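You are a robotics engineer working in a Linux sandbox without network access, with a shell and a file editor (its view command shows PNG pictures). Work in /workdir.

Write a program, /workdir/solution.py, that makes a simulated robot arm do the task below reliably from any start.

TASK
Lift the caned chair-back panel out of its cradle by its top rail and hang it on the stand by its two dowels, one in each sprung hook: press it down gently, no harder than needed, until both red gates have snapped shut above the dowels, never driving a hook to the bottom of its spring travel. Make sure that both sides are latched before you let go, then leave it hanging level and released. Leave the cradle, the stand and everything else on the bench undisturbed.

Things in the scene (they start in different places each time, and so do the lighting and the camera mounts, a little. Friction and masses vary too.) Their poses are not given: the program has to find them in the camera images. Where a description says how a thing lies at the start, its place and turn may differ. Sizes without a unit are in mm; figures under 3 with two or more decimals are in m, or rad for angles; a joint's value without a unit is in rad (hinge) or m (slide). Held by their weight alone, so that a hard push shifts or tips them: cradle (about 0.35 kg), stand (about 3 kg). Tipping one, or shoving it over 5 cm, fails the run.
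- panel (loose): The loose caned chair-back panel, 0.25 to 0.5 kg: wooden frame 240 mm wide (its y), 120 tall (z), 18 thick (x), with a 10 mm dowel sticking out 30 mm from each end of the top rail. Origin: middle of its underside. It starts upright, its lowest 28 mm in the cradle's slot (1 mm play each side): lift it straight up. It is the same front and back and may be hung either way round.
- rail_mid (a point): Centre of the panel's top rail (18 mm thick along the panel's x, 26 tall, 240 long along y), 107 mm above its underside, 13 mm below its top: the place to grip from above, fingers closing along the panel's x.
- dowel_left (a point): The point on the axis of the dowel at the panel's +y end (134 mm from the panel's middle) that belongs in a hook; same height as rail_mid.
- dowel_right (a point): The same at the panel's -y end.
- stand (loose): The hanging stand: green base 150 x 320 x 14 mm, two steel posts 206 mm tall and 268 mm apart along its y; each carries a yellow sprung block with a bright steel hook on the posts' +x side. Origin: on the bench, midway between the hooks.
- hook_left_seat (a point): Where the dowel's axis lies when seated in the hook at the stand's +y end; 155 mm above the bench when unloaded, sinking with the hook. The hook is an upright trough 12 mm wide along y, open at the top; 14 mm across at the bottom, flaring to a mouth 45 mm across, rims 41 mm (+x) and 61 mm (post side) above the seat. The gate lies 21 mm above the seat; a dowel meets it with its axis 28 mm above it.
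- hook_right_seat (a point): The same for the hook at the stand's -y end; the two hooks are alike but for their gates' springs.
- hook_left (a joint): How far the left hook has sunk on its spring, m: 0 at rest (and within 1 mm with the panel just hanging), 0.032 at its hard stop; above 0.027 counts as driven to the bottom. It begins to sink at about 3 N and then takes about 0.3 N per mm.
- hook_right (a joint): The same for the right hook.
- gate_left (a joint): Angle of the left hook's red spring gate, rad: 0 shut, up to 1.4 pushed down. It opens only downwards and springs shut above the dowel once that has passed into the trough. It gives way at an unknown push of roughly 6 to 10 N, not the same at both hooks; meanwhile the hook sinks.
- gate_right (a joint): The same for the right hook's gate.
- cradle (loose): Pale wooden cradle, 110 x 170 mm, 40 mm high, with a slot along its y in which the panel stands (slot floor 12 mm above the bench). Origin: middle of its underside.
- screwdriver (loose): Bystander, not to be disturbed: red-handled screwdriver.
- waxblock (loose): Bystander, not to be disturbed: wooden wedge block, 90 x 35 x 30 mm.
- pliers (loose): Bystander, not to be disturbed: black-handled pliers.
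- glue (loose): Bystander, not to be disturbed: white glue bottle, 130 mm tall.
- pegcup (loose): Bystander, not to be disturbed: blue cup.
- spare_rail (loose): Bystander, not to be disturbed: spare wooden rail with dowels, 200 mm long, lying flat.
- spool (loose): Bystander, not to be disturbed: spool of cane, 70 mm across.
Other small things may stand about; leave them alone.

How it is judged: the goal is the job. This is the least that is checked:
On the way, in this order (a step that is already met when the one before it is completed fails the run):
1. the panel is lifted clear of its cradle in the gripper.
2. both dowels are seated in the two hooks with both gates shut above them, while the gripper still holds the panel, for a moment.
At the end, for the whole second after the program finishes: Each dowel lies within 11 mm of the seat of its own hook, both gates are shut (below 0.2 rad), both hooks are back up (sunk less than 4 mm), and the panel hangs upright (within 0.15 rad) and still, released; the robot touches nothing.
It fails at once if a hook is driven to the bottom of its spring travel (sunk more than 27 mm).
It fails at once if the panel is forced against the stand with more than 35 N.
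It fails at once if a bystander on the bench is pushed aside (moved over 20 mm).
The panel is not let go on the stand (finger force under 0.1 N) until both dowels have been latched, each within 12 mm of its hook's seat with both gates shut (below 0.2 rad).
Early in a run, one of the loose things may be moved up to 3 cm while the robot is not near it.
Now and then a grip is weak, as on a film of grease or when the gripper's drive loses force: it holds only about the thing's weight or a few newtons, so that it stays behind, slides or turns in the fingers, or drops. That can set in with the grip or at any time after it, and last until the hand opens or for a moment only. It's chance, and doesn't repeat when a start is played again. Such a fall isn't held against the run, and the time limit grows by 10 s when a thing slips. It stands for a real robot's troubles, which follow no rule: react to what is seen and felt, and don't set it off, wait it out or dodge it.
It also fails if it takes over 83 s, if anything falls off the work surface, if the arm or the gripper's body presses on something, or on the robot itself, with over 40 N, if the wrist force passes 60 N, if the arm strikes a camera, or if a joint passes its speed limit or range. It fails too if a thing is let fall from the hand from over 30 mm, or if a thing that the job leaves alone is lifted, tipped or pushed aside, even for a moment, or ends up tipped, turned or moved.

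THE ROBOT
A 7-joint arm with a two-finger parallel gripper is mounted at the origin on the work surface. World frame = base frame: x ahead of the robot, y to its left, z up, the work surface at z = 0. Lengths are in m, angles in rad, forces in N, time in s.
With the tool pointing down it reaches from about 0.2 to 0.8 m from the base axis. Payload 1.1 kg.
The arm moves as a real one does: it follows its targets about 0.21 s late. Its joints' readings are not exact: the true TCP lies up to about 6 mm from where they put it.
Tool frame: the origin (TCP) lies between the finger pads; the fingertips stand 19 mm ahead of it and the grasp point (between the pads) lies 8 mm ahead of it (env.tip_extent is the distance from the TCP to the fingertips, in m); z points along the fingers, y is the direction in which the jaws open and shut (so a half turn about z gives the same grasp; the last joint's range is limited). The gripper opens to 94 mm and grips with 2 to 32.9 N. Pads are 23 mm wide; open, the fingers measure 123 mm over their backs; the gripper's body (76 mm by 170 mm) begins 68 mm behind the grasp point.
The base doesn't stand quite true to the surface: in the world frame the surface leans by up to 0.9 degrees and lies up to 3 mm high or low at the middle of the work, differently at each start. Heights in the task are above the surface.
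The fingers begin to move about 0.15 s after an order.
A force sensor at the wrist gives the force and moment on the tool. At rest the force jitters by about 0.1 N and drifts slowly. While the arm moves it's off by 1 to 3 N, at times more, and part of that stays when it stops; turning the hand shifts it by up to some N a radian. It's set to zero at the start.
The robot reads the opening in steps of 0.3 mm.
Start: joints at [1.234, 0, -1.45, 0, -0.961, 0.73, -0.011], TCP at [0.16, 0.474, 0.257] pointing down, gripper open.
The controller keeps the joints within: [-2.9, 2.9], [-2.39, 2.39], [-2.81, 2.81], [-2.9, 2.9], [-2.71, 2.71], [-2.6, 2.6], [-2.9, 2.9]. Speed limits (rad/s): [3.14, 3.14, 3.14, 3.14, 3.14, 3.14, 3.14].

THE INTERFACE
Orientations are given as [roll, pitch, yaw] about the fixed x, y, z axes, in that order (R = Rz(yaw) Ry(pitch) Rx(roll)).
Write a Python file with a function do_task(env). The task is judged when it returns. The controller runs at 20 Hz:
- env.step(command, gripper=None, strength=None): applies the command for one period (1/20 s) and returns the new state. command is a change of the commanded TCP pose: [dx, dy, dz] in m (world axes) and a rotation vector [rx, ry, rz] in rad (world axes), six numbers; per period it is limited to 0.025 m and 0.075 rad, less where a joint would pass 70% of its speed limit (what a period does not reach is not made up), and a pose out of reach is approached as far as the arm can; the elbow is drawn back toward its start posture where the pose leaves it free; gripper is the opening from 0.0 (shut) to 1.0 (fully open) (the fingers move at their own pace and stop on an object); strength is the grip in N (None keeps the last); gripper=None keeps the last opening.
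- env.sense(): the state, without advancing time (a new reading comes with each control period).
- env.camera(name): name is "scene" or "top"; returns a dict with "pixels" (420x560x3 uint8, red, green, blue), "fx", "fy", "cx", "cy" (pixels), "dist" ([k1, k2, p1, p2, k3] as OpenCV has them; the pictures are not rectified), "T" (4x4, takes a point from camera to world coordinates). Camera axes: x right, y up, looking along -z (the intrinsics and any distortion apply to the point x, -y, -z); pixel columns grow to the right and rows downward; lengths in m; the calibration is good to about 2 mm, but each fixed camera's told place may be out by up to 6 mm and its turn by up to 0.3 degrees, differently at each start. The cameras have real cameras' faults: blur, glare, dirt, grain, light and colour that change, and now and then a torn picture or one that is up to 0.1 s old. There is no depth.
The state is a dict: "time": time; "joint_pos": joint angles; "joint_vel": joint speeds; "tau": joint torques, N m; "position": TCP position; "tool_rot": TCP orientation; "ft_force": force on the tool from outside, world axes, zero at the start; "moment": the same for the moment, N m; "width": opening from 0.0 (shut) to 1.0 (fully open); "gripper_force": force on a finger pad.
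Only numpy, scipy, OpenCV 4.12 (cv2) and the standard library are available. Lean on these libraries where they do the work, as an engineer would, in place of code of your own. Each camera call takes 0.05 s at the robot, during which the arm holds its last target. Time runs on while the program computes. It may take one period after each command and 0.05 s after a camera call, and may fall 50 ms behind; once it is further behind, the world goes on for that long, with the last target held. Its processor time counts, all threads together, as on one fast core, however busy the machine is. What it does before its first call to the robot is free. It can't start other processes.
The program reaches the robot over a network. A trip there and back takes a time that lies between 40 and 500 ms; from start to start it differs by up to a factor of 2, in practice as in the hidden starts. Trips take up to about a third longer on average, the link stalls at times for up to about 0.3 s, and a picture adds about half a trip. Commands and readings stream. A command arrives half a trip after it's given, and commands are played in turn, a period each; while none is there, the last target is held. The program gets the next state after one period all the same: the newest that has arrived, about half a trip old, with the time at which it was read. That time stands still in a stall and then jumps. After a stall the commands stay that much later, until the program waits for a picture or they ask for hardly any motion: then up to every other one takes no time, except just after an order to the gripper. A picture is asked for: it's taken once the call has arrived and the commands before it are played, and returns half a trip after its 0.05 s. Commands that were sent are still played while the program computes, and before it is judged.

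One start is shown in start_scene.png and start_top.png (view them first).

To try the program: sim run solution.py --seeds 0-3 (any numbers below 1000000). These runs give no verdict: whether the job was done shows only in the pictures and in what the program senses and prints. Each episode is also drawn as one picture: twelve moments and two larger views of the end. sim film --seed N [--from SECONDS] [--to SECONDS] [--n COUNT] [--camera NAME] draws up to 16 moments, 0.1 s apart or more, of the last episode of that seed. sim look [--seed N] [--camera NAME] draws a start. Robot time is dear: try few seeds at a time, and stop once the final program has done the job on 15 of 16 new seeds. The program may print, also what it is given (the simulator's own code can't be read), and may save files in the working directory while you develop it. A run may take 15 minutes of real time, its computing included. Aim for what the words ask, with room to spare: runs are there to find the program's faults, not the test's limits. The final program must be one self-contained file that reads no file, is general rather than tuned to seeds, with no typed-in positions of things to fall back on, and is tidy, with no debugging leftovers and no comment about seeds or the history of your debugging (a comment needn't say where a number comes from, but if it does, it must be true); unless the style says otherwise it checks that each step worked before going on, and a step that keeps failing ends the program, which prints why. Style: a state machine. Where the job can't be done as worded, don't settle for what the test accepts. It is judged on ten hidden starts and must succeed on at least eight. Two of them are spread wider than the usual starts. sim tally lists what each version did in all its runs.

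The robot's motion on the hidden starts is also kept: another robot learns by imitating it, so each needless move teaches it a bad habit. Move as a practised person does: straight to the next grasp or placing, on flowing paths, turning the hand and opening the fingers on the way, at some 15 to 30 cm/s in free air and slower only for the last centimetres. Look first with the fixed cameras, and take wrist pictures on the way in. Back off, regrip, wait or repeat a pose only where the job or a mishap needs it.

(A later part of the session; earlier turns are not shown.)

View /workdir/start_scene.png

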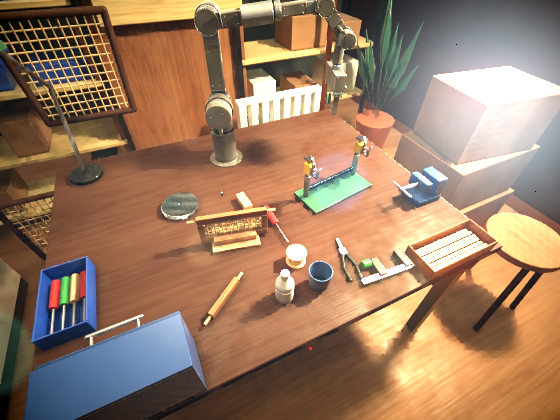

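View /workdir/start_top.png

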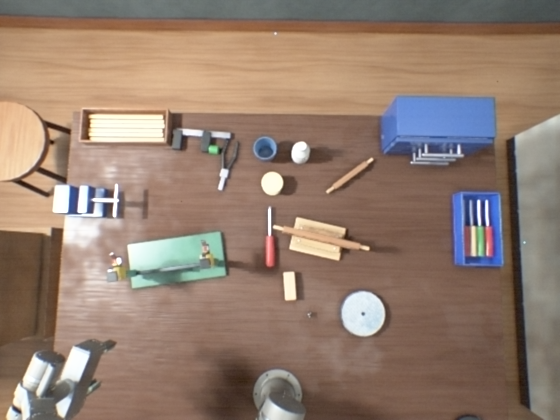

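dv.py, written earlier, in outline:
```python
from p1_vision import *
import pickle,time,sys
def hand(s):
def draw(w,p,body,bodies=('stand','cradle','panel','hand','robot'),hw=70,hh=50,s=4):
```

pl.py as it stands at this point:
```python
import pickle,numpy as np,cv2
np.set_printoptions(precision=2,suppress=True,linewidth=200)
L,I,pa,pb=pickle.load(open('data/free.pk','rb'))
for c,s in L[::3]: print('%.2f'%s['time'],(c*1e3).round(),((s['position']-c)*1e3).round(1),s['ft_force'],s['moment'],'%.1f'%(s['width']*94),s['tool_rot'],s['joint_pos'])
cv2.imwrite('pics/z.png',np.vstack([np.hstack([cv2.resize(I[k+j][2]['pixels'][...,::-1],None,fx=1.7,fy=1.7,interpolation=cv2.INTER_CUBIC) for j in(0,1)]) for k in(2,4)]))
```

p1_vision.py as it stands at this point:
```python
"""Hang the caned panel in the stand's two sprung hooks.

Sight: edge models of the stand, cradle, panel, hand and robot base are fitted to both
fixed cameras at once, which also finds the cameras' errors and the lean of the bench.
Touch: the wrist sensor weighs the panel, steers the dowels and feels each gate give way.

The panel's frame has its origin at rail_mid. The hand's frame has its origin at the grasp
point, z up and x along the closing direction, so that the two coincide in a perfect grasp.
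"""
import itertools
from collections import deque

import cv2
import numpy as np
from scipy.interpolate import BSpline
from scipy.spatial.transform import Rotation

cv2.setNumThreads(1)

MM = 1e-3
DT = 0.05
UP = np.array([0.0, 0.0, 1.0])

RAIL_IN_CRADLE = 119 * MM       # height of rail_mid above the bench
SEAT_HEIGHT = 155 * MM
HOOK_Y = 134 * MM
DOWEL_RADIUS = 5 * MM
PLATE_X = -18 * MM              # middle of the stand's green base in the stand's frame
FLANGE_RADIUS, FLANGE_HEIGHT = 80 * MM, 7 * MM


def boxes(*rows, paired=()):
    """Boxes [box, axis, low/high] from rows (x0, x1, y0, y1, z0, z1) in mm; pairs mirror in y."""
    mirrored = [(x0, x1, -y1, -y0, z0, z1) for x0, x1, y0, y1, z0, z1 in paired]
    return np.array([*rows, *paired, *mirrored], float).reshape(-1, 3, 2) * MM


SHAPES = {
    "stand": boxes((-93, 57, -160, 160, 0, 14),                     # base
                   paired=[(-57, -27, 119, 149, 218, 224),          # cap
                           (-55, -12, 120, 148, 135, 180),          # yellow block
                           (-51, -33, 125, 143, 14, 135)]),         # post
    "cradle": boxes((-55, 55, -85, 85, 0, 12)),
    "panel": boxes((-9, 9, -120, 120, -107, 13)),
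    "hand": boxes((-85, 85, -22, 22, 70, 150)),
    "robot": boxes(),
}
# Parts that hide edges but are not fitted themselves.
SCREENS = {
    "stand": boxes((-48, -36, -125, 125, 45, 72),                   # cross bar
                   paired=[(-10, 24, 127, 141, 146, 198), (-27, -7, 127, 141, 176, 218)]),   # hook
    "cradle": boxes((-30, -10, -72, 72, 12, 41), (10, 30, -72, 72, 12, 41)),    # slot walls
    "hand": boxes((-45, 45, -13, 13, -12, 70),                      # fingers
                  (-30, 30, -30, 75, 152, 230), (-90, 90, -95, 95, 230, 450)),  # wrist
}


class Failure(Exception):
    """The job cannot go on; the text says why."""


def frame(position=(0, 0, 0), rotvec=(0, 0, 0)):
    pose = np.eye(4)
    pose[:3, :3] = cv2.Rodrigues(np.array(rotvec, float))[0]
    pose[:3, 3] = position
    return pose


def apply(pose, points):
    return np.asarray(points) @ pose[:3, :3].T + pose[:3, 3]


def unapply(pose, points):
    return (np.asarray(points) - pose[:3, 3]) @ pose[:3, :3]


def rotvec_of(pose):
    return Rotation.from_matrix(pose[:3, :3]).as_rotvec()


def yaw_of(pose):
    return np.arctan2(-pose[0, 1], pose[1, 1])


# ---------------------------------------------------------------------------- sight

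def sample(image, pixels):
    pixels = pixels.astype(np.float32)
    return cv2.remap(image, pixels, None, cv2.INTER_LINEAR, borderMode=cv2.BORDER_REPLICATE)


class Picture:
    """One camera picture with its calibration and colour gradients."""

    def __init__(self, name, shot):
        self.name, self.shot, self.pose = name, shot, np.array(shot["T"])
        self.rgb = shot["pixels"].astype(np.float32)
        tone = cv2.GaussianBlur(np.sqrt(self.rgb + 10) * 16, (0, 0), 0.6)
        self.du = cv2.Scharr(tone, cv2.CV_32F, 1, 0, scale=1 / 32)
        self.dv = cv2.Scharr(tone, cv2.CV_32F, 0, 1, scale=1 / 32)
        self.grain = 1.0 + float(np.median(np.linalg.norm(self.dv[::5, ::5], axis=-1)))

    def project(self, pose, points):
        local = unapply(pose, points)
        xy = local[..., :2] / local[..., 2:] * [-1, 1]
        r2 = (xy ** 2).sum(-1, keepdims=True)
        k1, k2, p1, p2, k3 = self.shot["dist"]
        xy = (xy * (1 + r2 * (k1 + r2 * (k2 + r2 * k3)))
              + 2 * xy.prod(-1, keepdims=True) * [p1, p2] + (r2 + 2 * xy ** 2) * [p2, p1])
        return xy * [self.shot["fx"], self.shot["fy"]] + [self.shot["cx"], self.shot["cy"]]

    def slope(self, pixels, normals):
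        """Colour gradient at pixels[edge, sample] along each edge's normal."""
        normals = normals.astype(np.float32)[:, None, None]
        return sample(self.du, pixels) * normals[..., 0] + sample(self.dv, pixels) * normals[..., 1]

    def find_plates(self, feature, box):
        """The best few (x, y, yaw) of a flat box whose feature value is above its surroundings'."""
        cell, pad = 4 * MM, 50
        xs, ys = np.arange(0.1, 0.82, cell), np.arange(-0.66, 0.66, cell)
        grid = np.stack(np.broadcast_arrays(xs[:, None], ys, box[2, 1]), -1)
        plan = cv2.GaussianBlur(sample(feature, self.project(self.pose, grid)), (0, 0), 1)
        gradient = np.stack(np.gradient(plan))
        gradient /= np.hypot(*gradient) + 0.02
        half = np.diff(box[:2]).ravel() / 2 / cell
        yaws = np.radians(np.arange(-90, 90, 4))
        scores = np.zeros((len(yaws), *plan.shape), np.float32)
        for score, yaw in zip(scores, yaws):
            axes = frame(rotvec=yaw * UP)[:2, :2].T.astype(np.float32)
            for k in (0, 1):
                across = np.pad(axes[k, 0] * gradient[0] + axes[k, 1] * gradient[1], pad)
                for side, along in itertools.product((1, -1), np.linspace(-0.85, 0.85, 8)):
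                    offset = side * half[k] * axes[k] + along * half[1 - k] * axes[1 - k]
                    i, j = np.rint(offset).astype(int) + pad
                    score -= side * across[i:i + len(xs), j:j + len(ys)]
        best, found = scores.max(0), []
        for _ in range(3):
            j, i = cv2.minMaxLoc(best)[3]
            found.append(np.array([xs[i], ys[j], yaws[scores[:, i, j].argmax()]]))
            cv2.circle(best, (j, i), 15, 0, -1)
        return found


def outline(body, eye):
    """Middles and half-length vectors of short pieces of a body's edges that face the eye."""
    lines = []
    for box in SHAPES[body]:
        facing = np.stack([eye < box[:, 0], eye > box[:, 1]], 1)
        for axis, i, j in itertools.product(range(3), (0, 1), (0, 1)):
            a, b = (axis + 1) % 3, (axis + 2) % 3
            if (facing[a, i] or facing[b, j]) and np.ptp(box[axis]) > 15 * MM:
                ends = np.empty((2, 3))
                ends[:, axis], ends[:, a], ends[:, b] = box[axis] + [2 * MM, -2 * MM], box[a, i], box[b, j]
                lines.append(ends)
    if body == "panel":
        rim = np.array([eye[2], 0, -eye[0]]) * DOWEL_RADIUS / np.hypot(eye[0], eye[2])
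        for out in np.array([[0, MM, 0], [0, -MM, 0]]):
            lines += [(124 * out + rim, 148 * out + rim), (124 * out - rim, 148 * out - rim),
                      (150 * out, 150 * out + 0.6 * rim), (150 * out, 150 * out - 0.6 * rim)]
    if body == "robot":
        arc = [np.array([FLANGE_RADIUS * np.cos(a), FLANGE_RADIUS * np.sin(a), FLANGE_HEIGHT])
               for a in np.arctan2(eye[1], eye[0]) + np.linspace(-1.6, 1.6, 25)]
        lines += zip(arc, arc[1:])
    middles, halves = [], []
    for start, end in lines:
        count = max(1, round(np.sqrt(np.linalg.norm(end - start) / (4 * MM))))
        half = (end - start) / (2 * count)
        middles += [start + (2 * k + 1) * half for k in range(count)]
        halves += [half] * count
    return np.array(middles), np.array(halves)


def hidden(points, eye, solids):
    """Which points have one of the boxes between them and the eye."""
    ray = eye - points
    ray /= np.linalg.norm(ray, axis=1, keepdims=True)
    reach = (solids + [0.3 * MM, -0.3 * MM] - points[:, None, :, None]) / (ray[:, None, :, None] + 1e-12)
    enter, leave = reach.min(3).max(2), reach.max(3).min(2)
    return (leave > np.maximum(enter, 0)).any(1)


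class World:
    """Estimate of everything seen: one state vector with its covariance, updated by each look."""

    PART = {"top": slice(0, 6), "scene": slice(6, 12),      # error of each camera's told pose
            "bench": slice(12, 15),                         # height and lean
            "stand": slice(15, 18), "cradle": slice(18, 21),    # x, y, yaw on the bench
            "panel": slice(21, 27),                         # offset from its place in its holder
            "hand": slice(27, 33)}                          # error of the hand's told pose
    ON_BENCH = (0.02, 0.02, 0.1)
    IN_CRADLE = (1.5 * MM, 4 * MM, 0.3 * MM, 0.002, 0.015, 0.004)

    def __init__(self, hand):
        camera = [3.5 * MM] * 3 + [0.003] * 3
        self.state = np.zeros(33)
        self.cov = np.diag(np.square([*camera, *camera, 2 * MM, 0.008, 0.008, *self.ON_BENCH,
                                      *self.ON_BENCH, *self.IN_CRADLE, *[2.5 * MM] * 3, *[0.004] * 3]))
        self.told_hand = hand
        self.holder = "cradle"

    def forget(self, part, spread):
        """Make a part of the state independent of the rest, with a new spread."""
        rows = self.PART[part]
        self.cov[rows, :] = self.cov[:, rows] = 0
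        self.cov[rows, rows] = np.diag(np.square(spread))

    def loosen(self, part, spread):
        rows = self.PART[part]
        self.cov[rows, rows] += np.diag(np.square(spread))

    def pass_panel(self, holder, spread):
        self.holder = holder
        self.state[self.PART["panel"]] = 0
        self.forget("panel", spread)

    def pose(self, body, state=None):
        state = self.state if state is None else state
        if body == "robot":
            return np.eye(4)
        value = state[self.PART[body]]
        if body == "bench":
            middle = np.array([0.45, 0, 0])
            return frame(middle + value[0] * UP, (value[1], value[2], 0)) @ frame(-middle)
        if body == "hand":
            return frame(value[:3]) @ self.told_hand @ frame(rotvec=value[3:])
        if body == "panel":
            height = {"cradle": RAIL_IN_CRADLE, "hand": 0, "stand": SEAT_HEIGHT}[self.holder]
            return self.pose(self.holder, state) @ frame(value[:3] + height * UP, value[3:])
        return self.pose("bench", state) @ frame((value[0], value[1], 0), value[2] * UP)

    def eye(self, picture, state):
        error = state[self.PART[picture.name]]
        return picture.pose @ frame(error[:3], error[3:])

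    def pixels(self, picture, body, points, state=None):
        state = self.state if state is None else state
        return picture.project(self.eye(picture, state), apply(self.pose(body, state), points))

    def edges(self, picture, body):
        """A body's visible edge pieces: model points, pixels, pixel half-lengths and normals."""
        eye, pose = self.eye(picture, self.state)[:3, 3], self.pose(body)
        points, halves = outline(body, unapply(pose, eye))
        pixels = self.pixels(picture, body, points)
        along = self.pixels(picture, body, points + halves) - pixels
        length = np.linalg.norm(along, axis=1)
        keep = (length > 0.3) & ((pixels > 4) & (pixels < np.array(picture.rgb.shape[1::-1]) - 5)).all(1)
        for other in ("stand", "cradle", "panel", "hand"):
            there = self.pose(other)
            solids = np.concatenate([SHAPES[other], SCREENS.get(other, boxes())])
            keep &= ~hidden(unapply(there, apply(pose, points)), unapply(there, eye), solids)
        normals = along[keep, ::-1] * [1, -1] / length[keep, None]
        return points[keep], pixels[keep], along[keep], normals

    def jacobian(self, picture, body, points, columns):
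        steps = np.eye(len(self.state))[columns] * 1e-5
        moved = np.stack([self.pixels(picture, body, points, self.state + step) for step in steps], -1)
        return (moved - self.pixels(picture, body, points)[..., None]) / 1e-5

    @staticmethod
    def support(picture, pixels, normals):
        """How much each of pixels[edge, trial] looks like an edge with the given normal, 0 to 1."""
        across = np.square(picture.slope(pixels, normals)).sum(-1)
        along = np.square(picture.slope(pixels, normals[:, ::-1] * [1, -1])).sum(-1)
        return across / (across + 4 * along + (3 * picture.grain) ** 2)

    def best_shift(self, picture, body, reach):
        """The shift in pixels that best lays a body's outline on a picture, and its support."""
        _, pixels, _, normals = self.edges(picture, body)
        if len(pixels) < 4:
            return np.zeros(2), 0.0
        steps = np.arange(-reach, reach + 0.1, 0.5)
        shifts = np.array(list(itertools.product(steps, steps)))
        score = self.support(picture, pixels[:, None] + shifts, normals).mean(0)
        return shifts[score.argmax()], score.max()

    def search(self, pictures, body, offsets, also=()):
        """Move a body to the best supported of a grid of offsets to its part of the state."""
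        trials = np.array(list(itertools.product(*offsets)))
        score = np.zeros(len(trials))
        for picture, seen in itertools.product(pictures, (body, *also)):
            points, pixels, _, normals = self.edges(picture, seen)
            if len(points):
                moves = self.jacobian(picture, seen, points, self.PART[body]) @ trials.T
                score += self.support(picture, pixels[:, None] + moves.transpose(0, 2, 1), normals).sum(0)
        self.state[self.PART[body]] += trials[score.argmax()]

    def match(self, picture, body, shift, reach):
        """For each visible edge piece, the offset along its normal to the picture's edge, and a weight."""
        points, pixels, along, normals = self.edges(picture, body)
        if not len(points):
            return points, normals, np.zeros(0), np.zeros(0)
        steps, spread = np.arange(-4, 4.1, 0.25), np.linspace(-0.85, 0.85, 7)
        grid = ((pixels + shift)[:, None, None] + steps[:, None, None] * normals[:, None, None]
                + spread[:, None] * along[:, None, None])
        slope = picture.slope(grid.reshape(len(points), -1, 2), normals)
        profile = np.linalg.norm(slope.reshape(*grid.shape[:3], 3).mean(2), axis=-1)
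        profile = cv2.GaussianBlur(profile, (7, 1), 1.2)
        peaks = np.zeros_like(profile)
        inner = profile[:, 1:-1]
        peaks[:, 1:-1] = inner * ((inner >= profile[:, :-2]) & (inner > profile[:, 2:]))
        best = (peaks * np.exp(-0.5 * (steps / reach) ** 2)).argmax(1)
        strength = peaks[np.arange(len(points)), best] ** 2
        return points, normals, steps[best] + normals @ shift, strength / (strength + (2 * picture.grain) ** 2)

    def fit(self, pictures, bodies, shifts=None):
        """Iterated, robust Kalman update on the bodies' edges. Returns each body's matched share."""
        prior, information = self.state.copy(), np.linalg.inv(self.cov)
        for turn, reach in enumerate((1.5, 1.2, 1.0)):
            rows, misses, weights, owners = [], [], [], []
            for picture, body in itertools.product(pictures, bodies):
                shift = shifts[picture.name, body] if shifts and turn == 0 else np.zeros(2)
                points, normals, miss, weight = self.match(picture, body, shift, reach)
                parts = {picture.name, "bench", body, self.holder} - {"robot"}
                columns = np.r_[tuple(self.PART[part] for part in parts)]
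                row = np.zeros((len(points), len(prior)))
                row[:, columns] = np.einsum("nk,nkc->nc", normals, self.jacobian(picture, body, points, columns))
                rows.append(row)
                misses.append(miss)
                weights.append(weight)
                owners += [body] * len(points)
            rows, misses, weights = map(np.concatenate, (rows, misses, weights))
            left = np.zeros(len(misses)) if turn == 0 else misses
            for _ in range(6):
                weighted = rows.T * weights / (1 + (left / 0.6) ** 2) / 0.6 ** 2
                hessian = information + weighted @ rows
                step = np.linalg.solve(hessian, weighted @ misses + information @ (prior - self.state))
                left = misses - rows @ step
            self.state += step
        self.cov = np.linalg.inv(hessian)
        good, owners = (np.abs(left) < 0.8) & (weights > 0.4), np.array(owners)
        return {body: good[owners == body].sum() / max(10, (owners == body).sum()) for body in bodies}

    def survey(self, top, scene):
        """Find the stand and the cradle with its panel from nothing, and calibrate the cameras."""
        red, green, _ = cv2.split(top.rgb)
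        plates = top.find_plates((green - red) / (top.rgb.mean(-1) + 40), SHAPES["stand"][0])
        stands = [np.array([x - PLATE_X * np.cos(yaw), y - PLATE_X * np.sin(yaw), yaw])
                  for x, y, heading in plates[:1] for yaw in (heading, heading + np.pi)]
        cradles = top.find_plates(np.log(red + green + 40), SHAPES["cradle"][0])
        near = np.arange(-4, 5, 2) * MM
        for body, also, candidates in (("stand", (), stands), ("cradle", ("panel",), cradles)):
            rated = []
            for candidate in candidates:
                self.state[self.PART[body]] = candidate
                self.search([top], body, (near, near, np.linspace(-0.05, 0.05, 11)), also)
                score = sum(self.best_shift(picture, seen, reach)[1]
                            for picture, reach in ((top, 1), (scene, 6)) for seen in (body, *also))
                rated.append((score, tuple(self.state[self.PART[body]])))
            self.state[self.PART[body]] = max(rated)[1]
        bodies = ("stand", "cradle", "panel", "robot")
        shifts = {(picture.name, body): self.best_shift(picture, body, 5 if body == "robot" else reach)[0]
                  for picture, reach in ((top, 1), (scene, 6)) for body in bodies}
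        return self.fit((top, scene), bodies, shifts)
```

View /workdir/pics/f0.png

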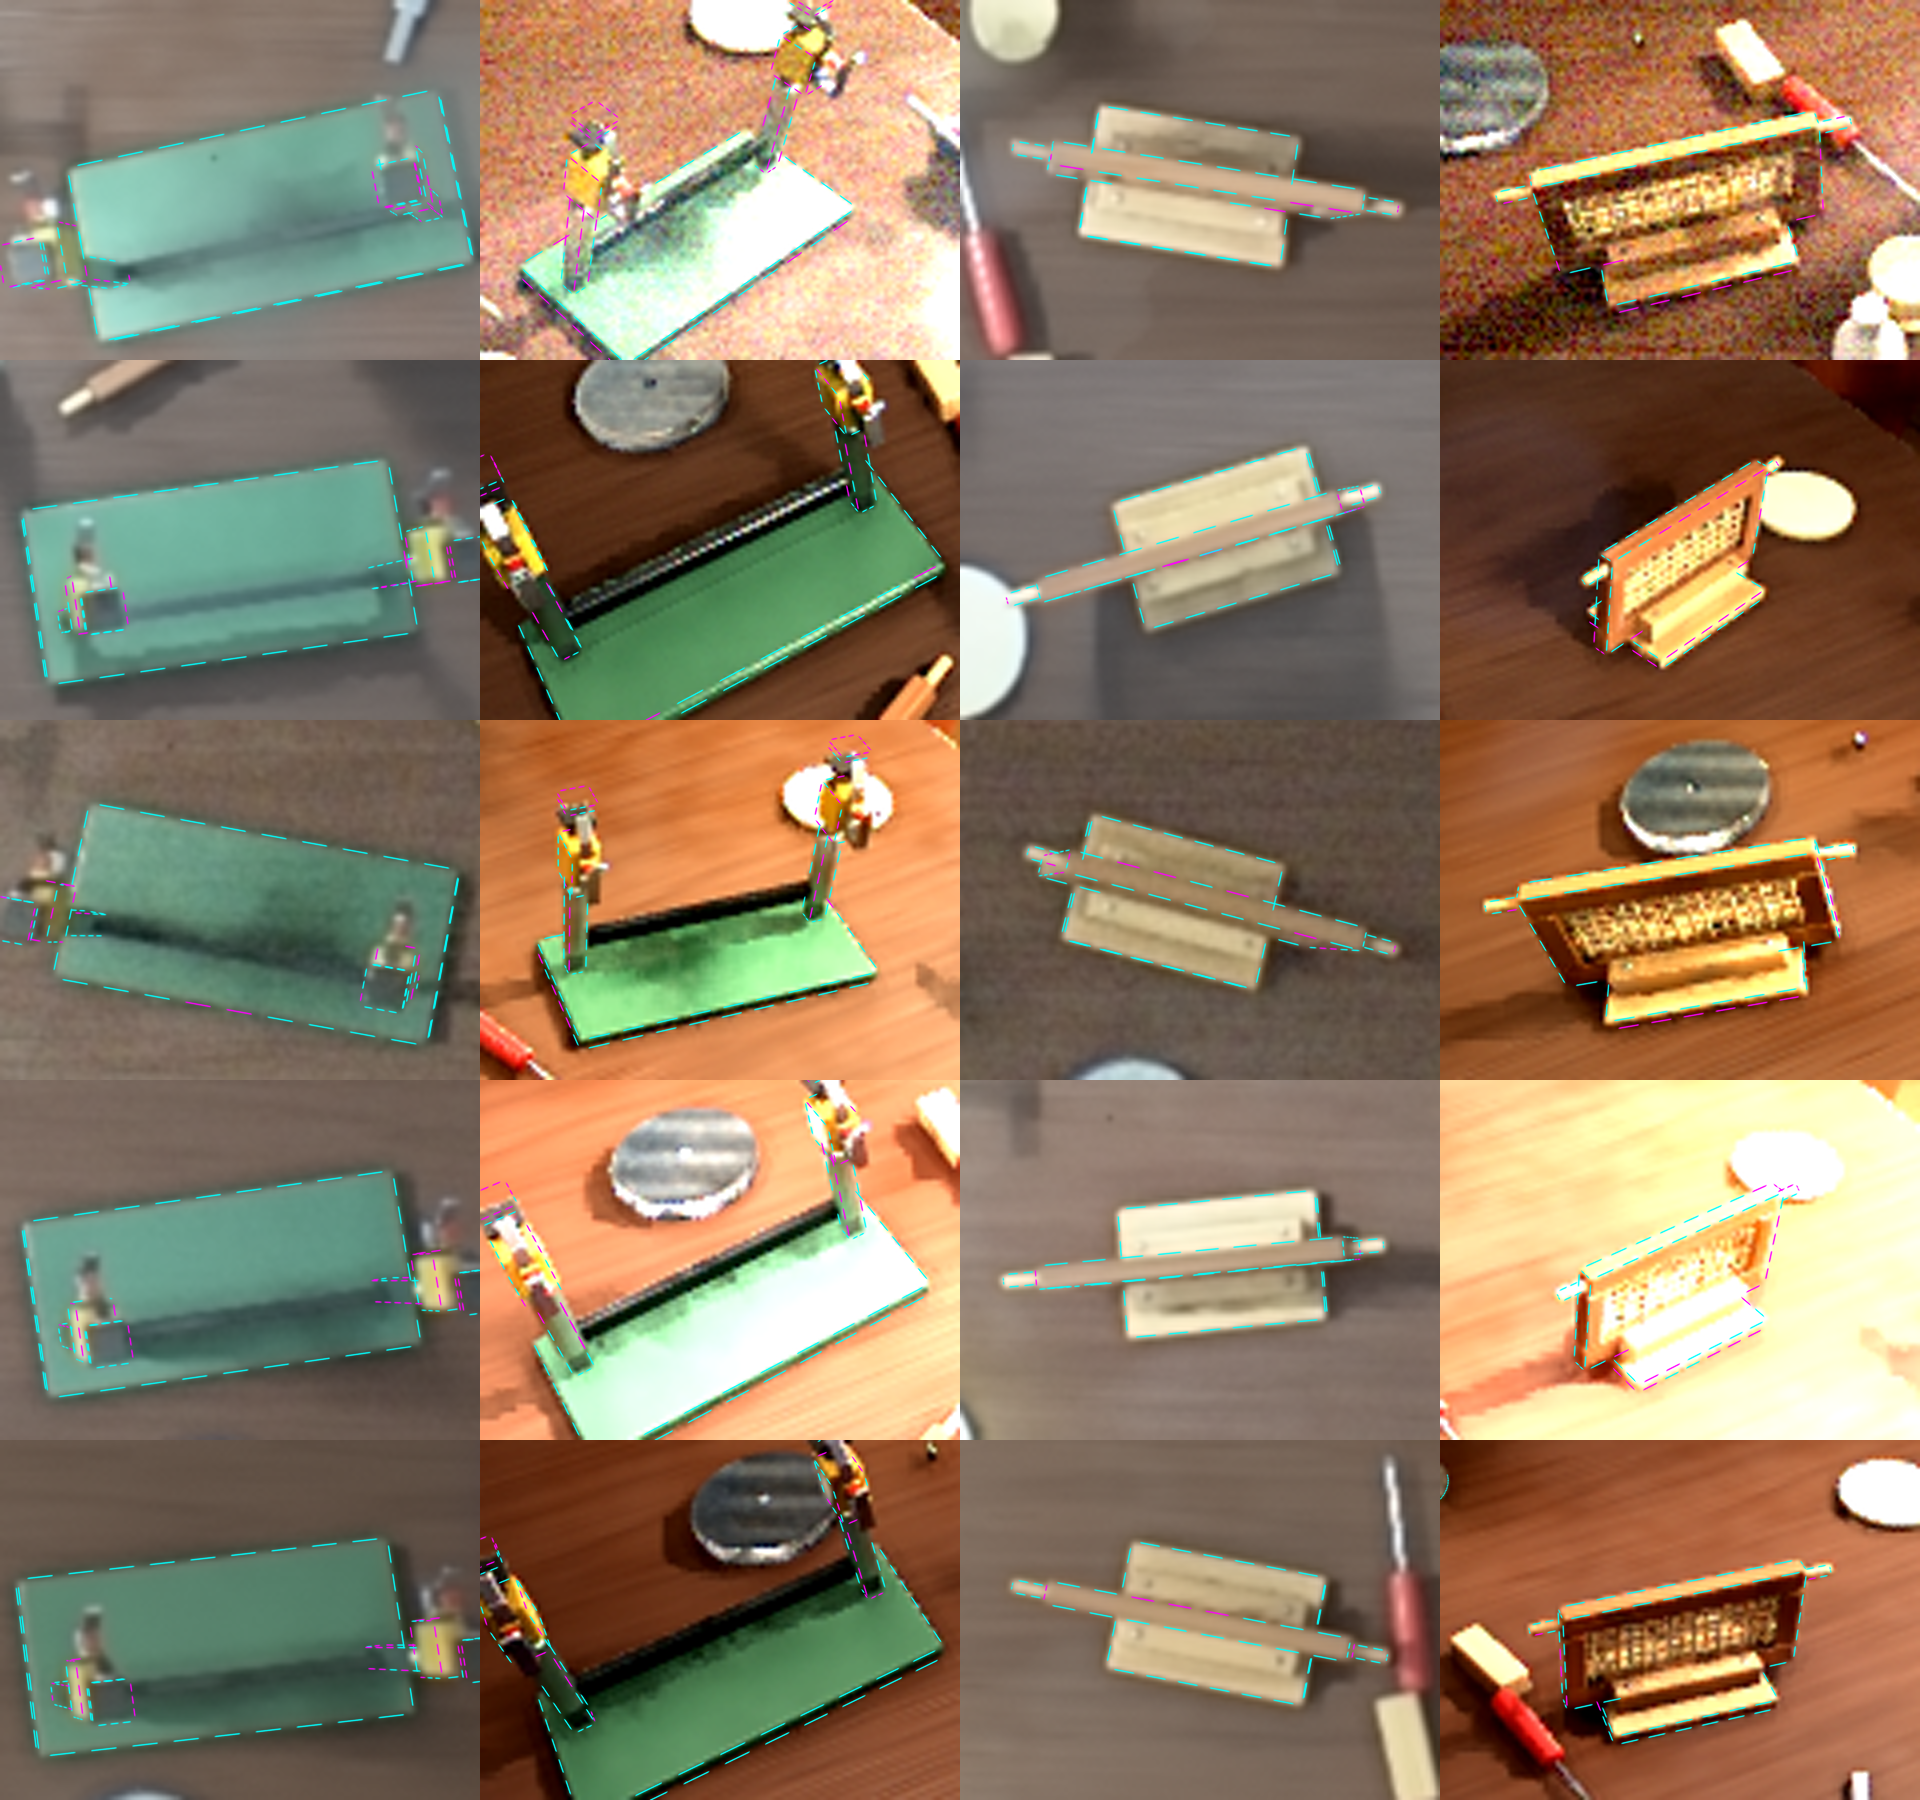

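```bash
cd /workdir; sed -i 's/(-57, -27, 119, 149, 218, 224)/(-57, -27, 119, 149, 200, 206)/' p1_vision.py; cat > cal.py <<'E'
from dv import *
import p1_vision as V
def calib(WP,body,bi,mirror=None,reach=1.5):
    S=V.SHAPES[body];A=[];b=[];W=[]
    for w,P in WP:
      for p in P:
        pts,n,miss,wt=w.match(p,body,np.zeros(2),reach)
        if not len(pts):continue
        J=np.stack([((w.pixels(p,body,pts+e*1e-4)-w.pixels(p,body,pts))*n).sum(1)*10 for e in np.eye(3)],1)
        for q,j,m,k in zip(pts,J,miss,wt):
            if mirror and q[1]<0:q=q*[1,-1,1];j=j*[1,-1,1]
            on=np.abs(q[:,None]-S[bi])<1e-7
            if on.sum()>=2:A.append((on*j[:,None]).ravel());b.append(m);W.append(k)
    A,b,W=map(np.array,(A,b,W));x=np.zeros(6)
    for _ in range(10):
        k=W/(1+((b-A@x)/.5)**2);x=np.linalg.solve(A.T*k@A+.05*np.eye(6),A.T*k@b)
    S[bi]+=x.reshape(3,2)*1e-3
    if mirror:S[mirror]=S[bi];S[mirror,1]=-S[bi,1,::-1]
    print(body,bi,S[bi].ravel()*1e3,len(b),round((np.abs(b-A@x)<.6).mean(),2))
if __name__=='__main__':
  for it in range(3):
    WP=[first(i)[:2] for i in range(24)]
    print('mean',np.mean([w.state for w,_ in WP],0)*1e3);print('std',np.std([w.state for w,_ in WP],0)*1e3)
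    for r in (2,1.2):
        calib(WP,'stand',1,4,r);calib(WP,'stand',2,5,r);calib(WP,'stand',3,6,r);calib(WP,'hand',0,None,2*r)
  for b in('stand','cradle','panel'):calib(WP,b,0)
  for k in(0,1):
    print(np.mean([w.match(P[k],'robot',np.zeros(2),1.5)[2] for w,P in WP if len(w.edges(P[k],'robot')[0])==24],0)*10)
  cv2.imwrite('pics/z.png',np.vstack([np.hstack([draw(w,P[0],'hand'),draw(w,P[0],'stand'),draw(w,P[1],'stand')]) for w,P in [WP[i] for i in(2,9,10,15)]]))
E
OMP_NUM_THREADS=1 python3 cal.py
```

View /workdir/pics/z.png

```text
mean [  0.6   0.5  -0.2  -0.4  -1.    0.6  -0.9  -0.1   2.3  -0.2   0.8   0.5   0.2   3.9  -0.7 504.  -27.3  85.3 486.9  12.  -41.3   0.1   0.5   0.   -0.2   5.1  -0.    0.    0.    0.    0.    0.    0. ]
std [  2.3   1.8   2.    1.7   1.5   1.6   1.6   2.1   3.1   2.    1.6   1.6   1.5   7.3   6.4  54.7 261.8 212.5  49.8 251.9 155.7   0.6   1.2   0.    0.3   9.8   0.4   0.    0.    0.    0.    0.    0. ]
stand 1 [-57.3 -27.6 120.2 148.9 200.1 203.4] 1426 0.66
stand 2 [-53.5 -14.7 119.5 147.9 139.6 184. ] 1337 0.53
stand 3 [-51.4 -33.3 124.7 143.2  17.2 135.2] 1348 0.48
hand 0 [-90.6  83.8 -23.2  20.1  74.3 156.5] 1140 0.46
stand 1 [-57.3 -28.1 120.2 148.9 200.2 203.4] 1213 0.7
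stand 2 [-53.4 -15.3 119.1 148.3 141.5 185. ] 1299 0.58
stand 3 [-51.5 -33.3 124.6 143.5  17.3 135.1] 1348 0.54
hand 0 [-93.8  83.6 -23.1  20.3  74.7 157. ] 1200 0.51
mean [  0.7   0.2  -0.1  -0.1  -1.    0.5  -0.7  -0.4   2.2   0.    0.8   0.4   0.1   3.7  -1.6 504.2 -27.2  86.3 486.9  12.  -41.3   0.1   0.5   0.   -0.2   5.3  -0.    0.    0.    0.    0.    0.    0. ]
std [  2.3   1.8   1.9   1.6   1.5   1.6   1.6   2.    2.8   2.    1.7   1.5   1.5   7.3   6.8  54.6 261.8 212.4  49.8 251.9 155.7   0.6   1.1   0.    0.3  10.6   0.5   0.    0.    0.    0.    0.    0. ]
stand 1 [-57.3 -28.2 120.5 148.9 200.3 202.8] 1232 0.67
stand 2 [-53.3 -15.7 119.1 148.3 143.4 185.6] 1489 0.6
stand 3 [-51.3 -33.1 124.4 143.3  17.8 136.3] 1379 0.51
hand 0 [-95.5  83.5 -23.1  20.3  74.3 156.9] 1207 0.52
stand 1 [-57.4 -28.2 120.4 148.9 200.2 203. ] 1235 0.72
stand 2 [-53.3 -15.7 118.8 148.5 144.  185.7] 1476 0.64
stand 3 [-51.5 -33.1 124.5 143.5  17.8 137.2] 1362 0.55
hand 0 [-96.4  83.5 -22.9  20.3  74.5 156.8] 1207 0.55
mean [  0.7   0.1  -0.1  -0.1  -1.    0.5  -0.7  -0.4   2.4   0.    0.8   0.4   0.    3.6  -1.  504.2 -27.2  86.5 486.8  12.  -41.4   0.1   0.4   0.   -0.2   4.8  -0.    0.    0.    0.    0.    0.    0. ]
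std [  2.3   1.8   1.9   1.6   1.5   1.6   1.5   1.9   2.6   2.1   1.7   1.5   1.5   7.3   6.8  54.6 261.7 212.4  49.8 251.9 155.7   0.6   1.2   0.    0.3  10.6   0.5   0.    0.    0.    0.    0.    0. ]
stand 1 [-57.5 -28.4 120.5 148.9 200.3 202.7] 1233 0.69
stand 2 [-53.3 -15.8 118.9 148.3 144.5 185.7] 1494 0.62
stand 3 [-51.4 -33.2 124.4 143.3  17.9 137.2] 1363 0.53
hand 0 [-97.   83.3 -23.   20.3  74.2 156.8] 1206 0.52
stand 1 [-57.4 -28.4 120.4 148.9 200.2 203. ] 1237 0.72
stand 2 [-53.3 -15.8 118.8 148.5 144.5 185.7] 1481 0.64
stand 3 [-51.5 -33.  124.5 143.4  18.  137.4] 1353 0.54
hand 0 [-97.1  83.4 -22.9  20.3  74.5 156.8] 1206 0.54
stand 0 [ -92.2   56.6 -159.6  159.9    0.2   13.3] 1716 0.86
cradle 0 [-55.8  55.9 -85.8  85.8   8.7   9.9] 1047 0.9
panel 0 [  -9.1    9.  -119.4  118.8 -105.1   12.1] 1837 0.75
nan
nan
numpy/_core/fromnumeric.py:3860: RuntimeWarning: Mean of empty slice.
  return _methods._mean(a, axis=axis, dtype=dtype,
numpy/_core/_methods.py:144: RuntimeWarning: invalid value encountered in scalar divide
  ret = ret.dtype.type(ret / rcount)
```

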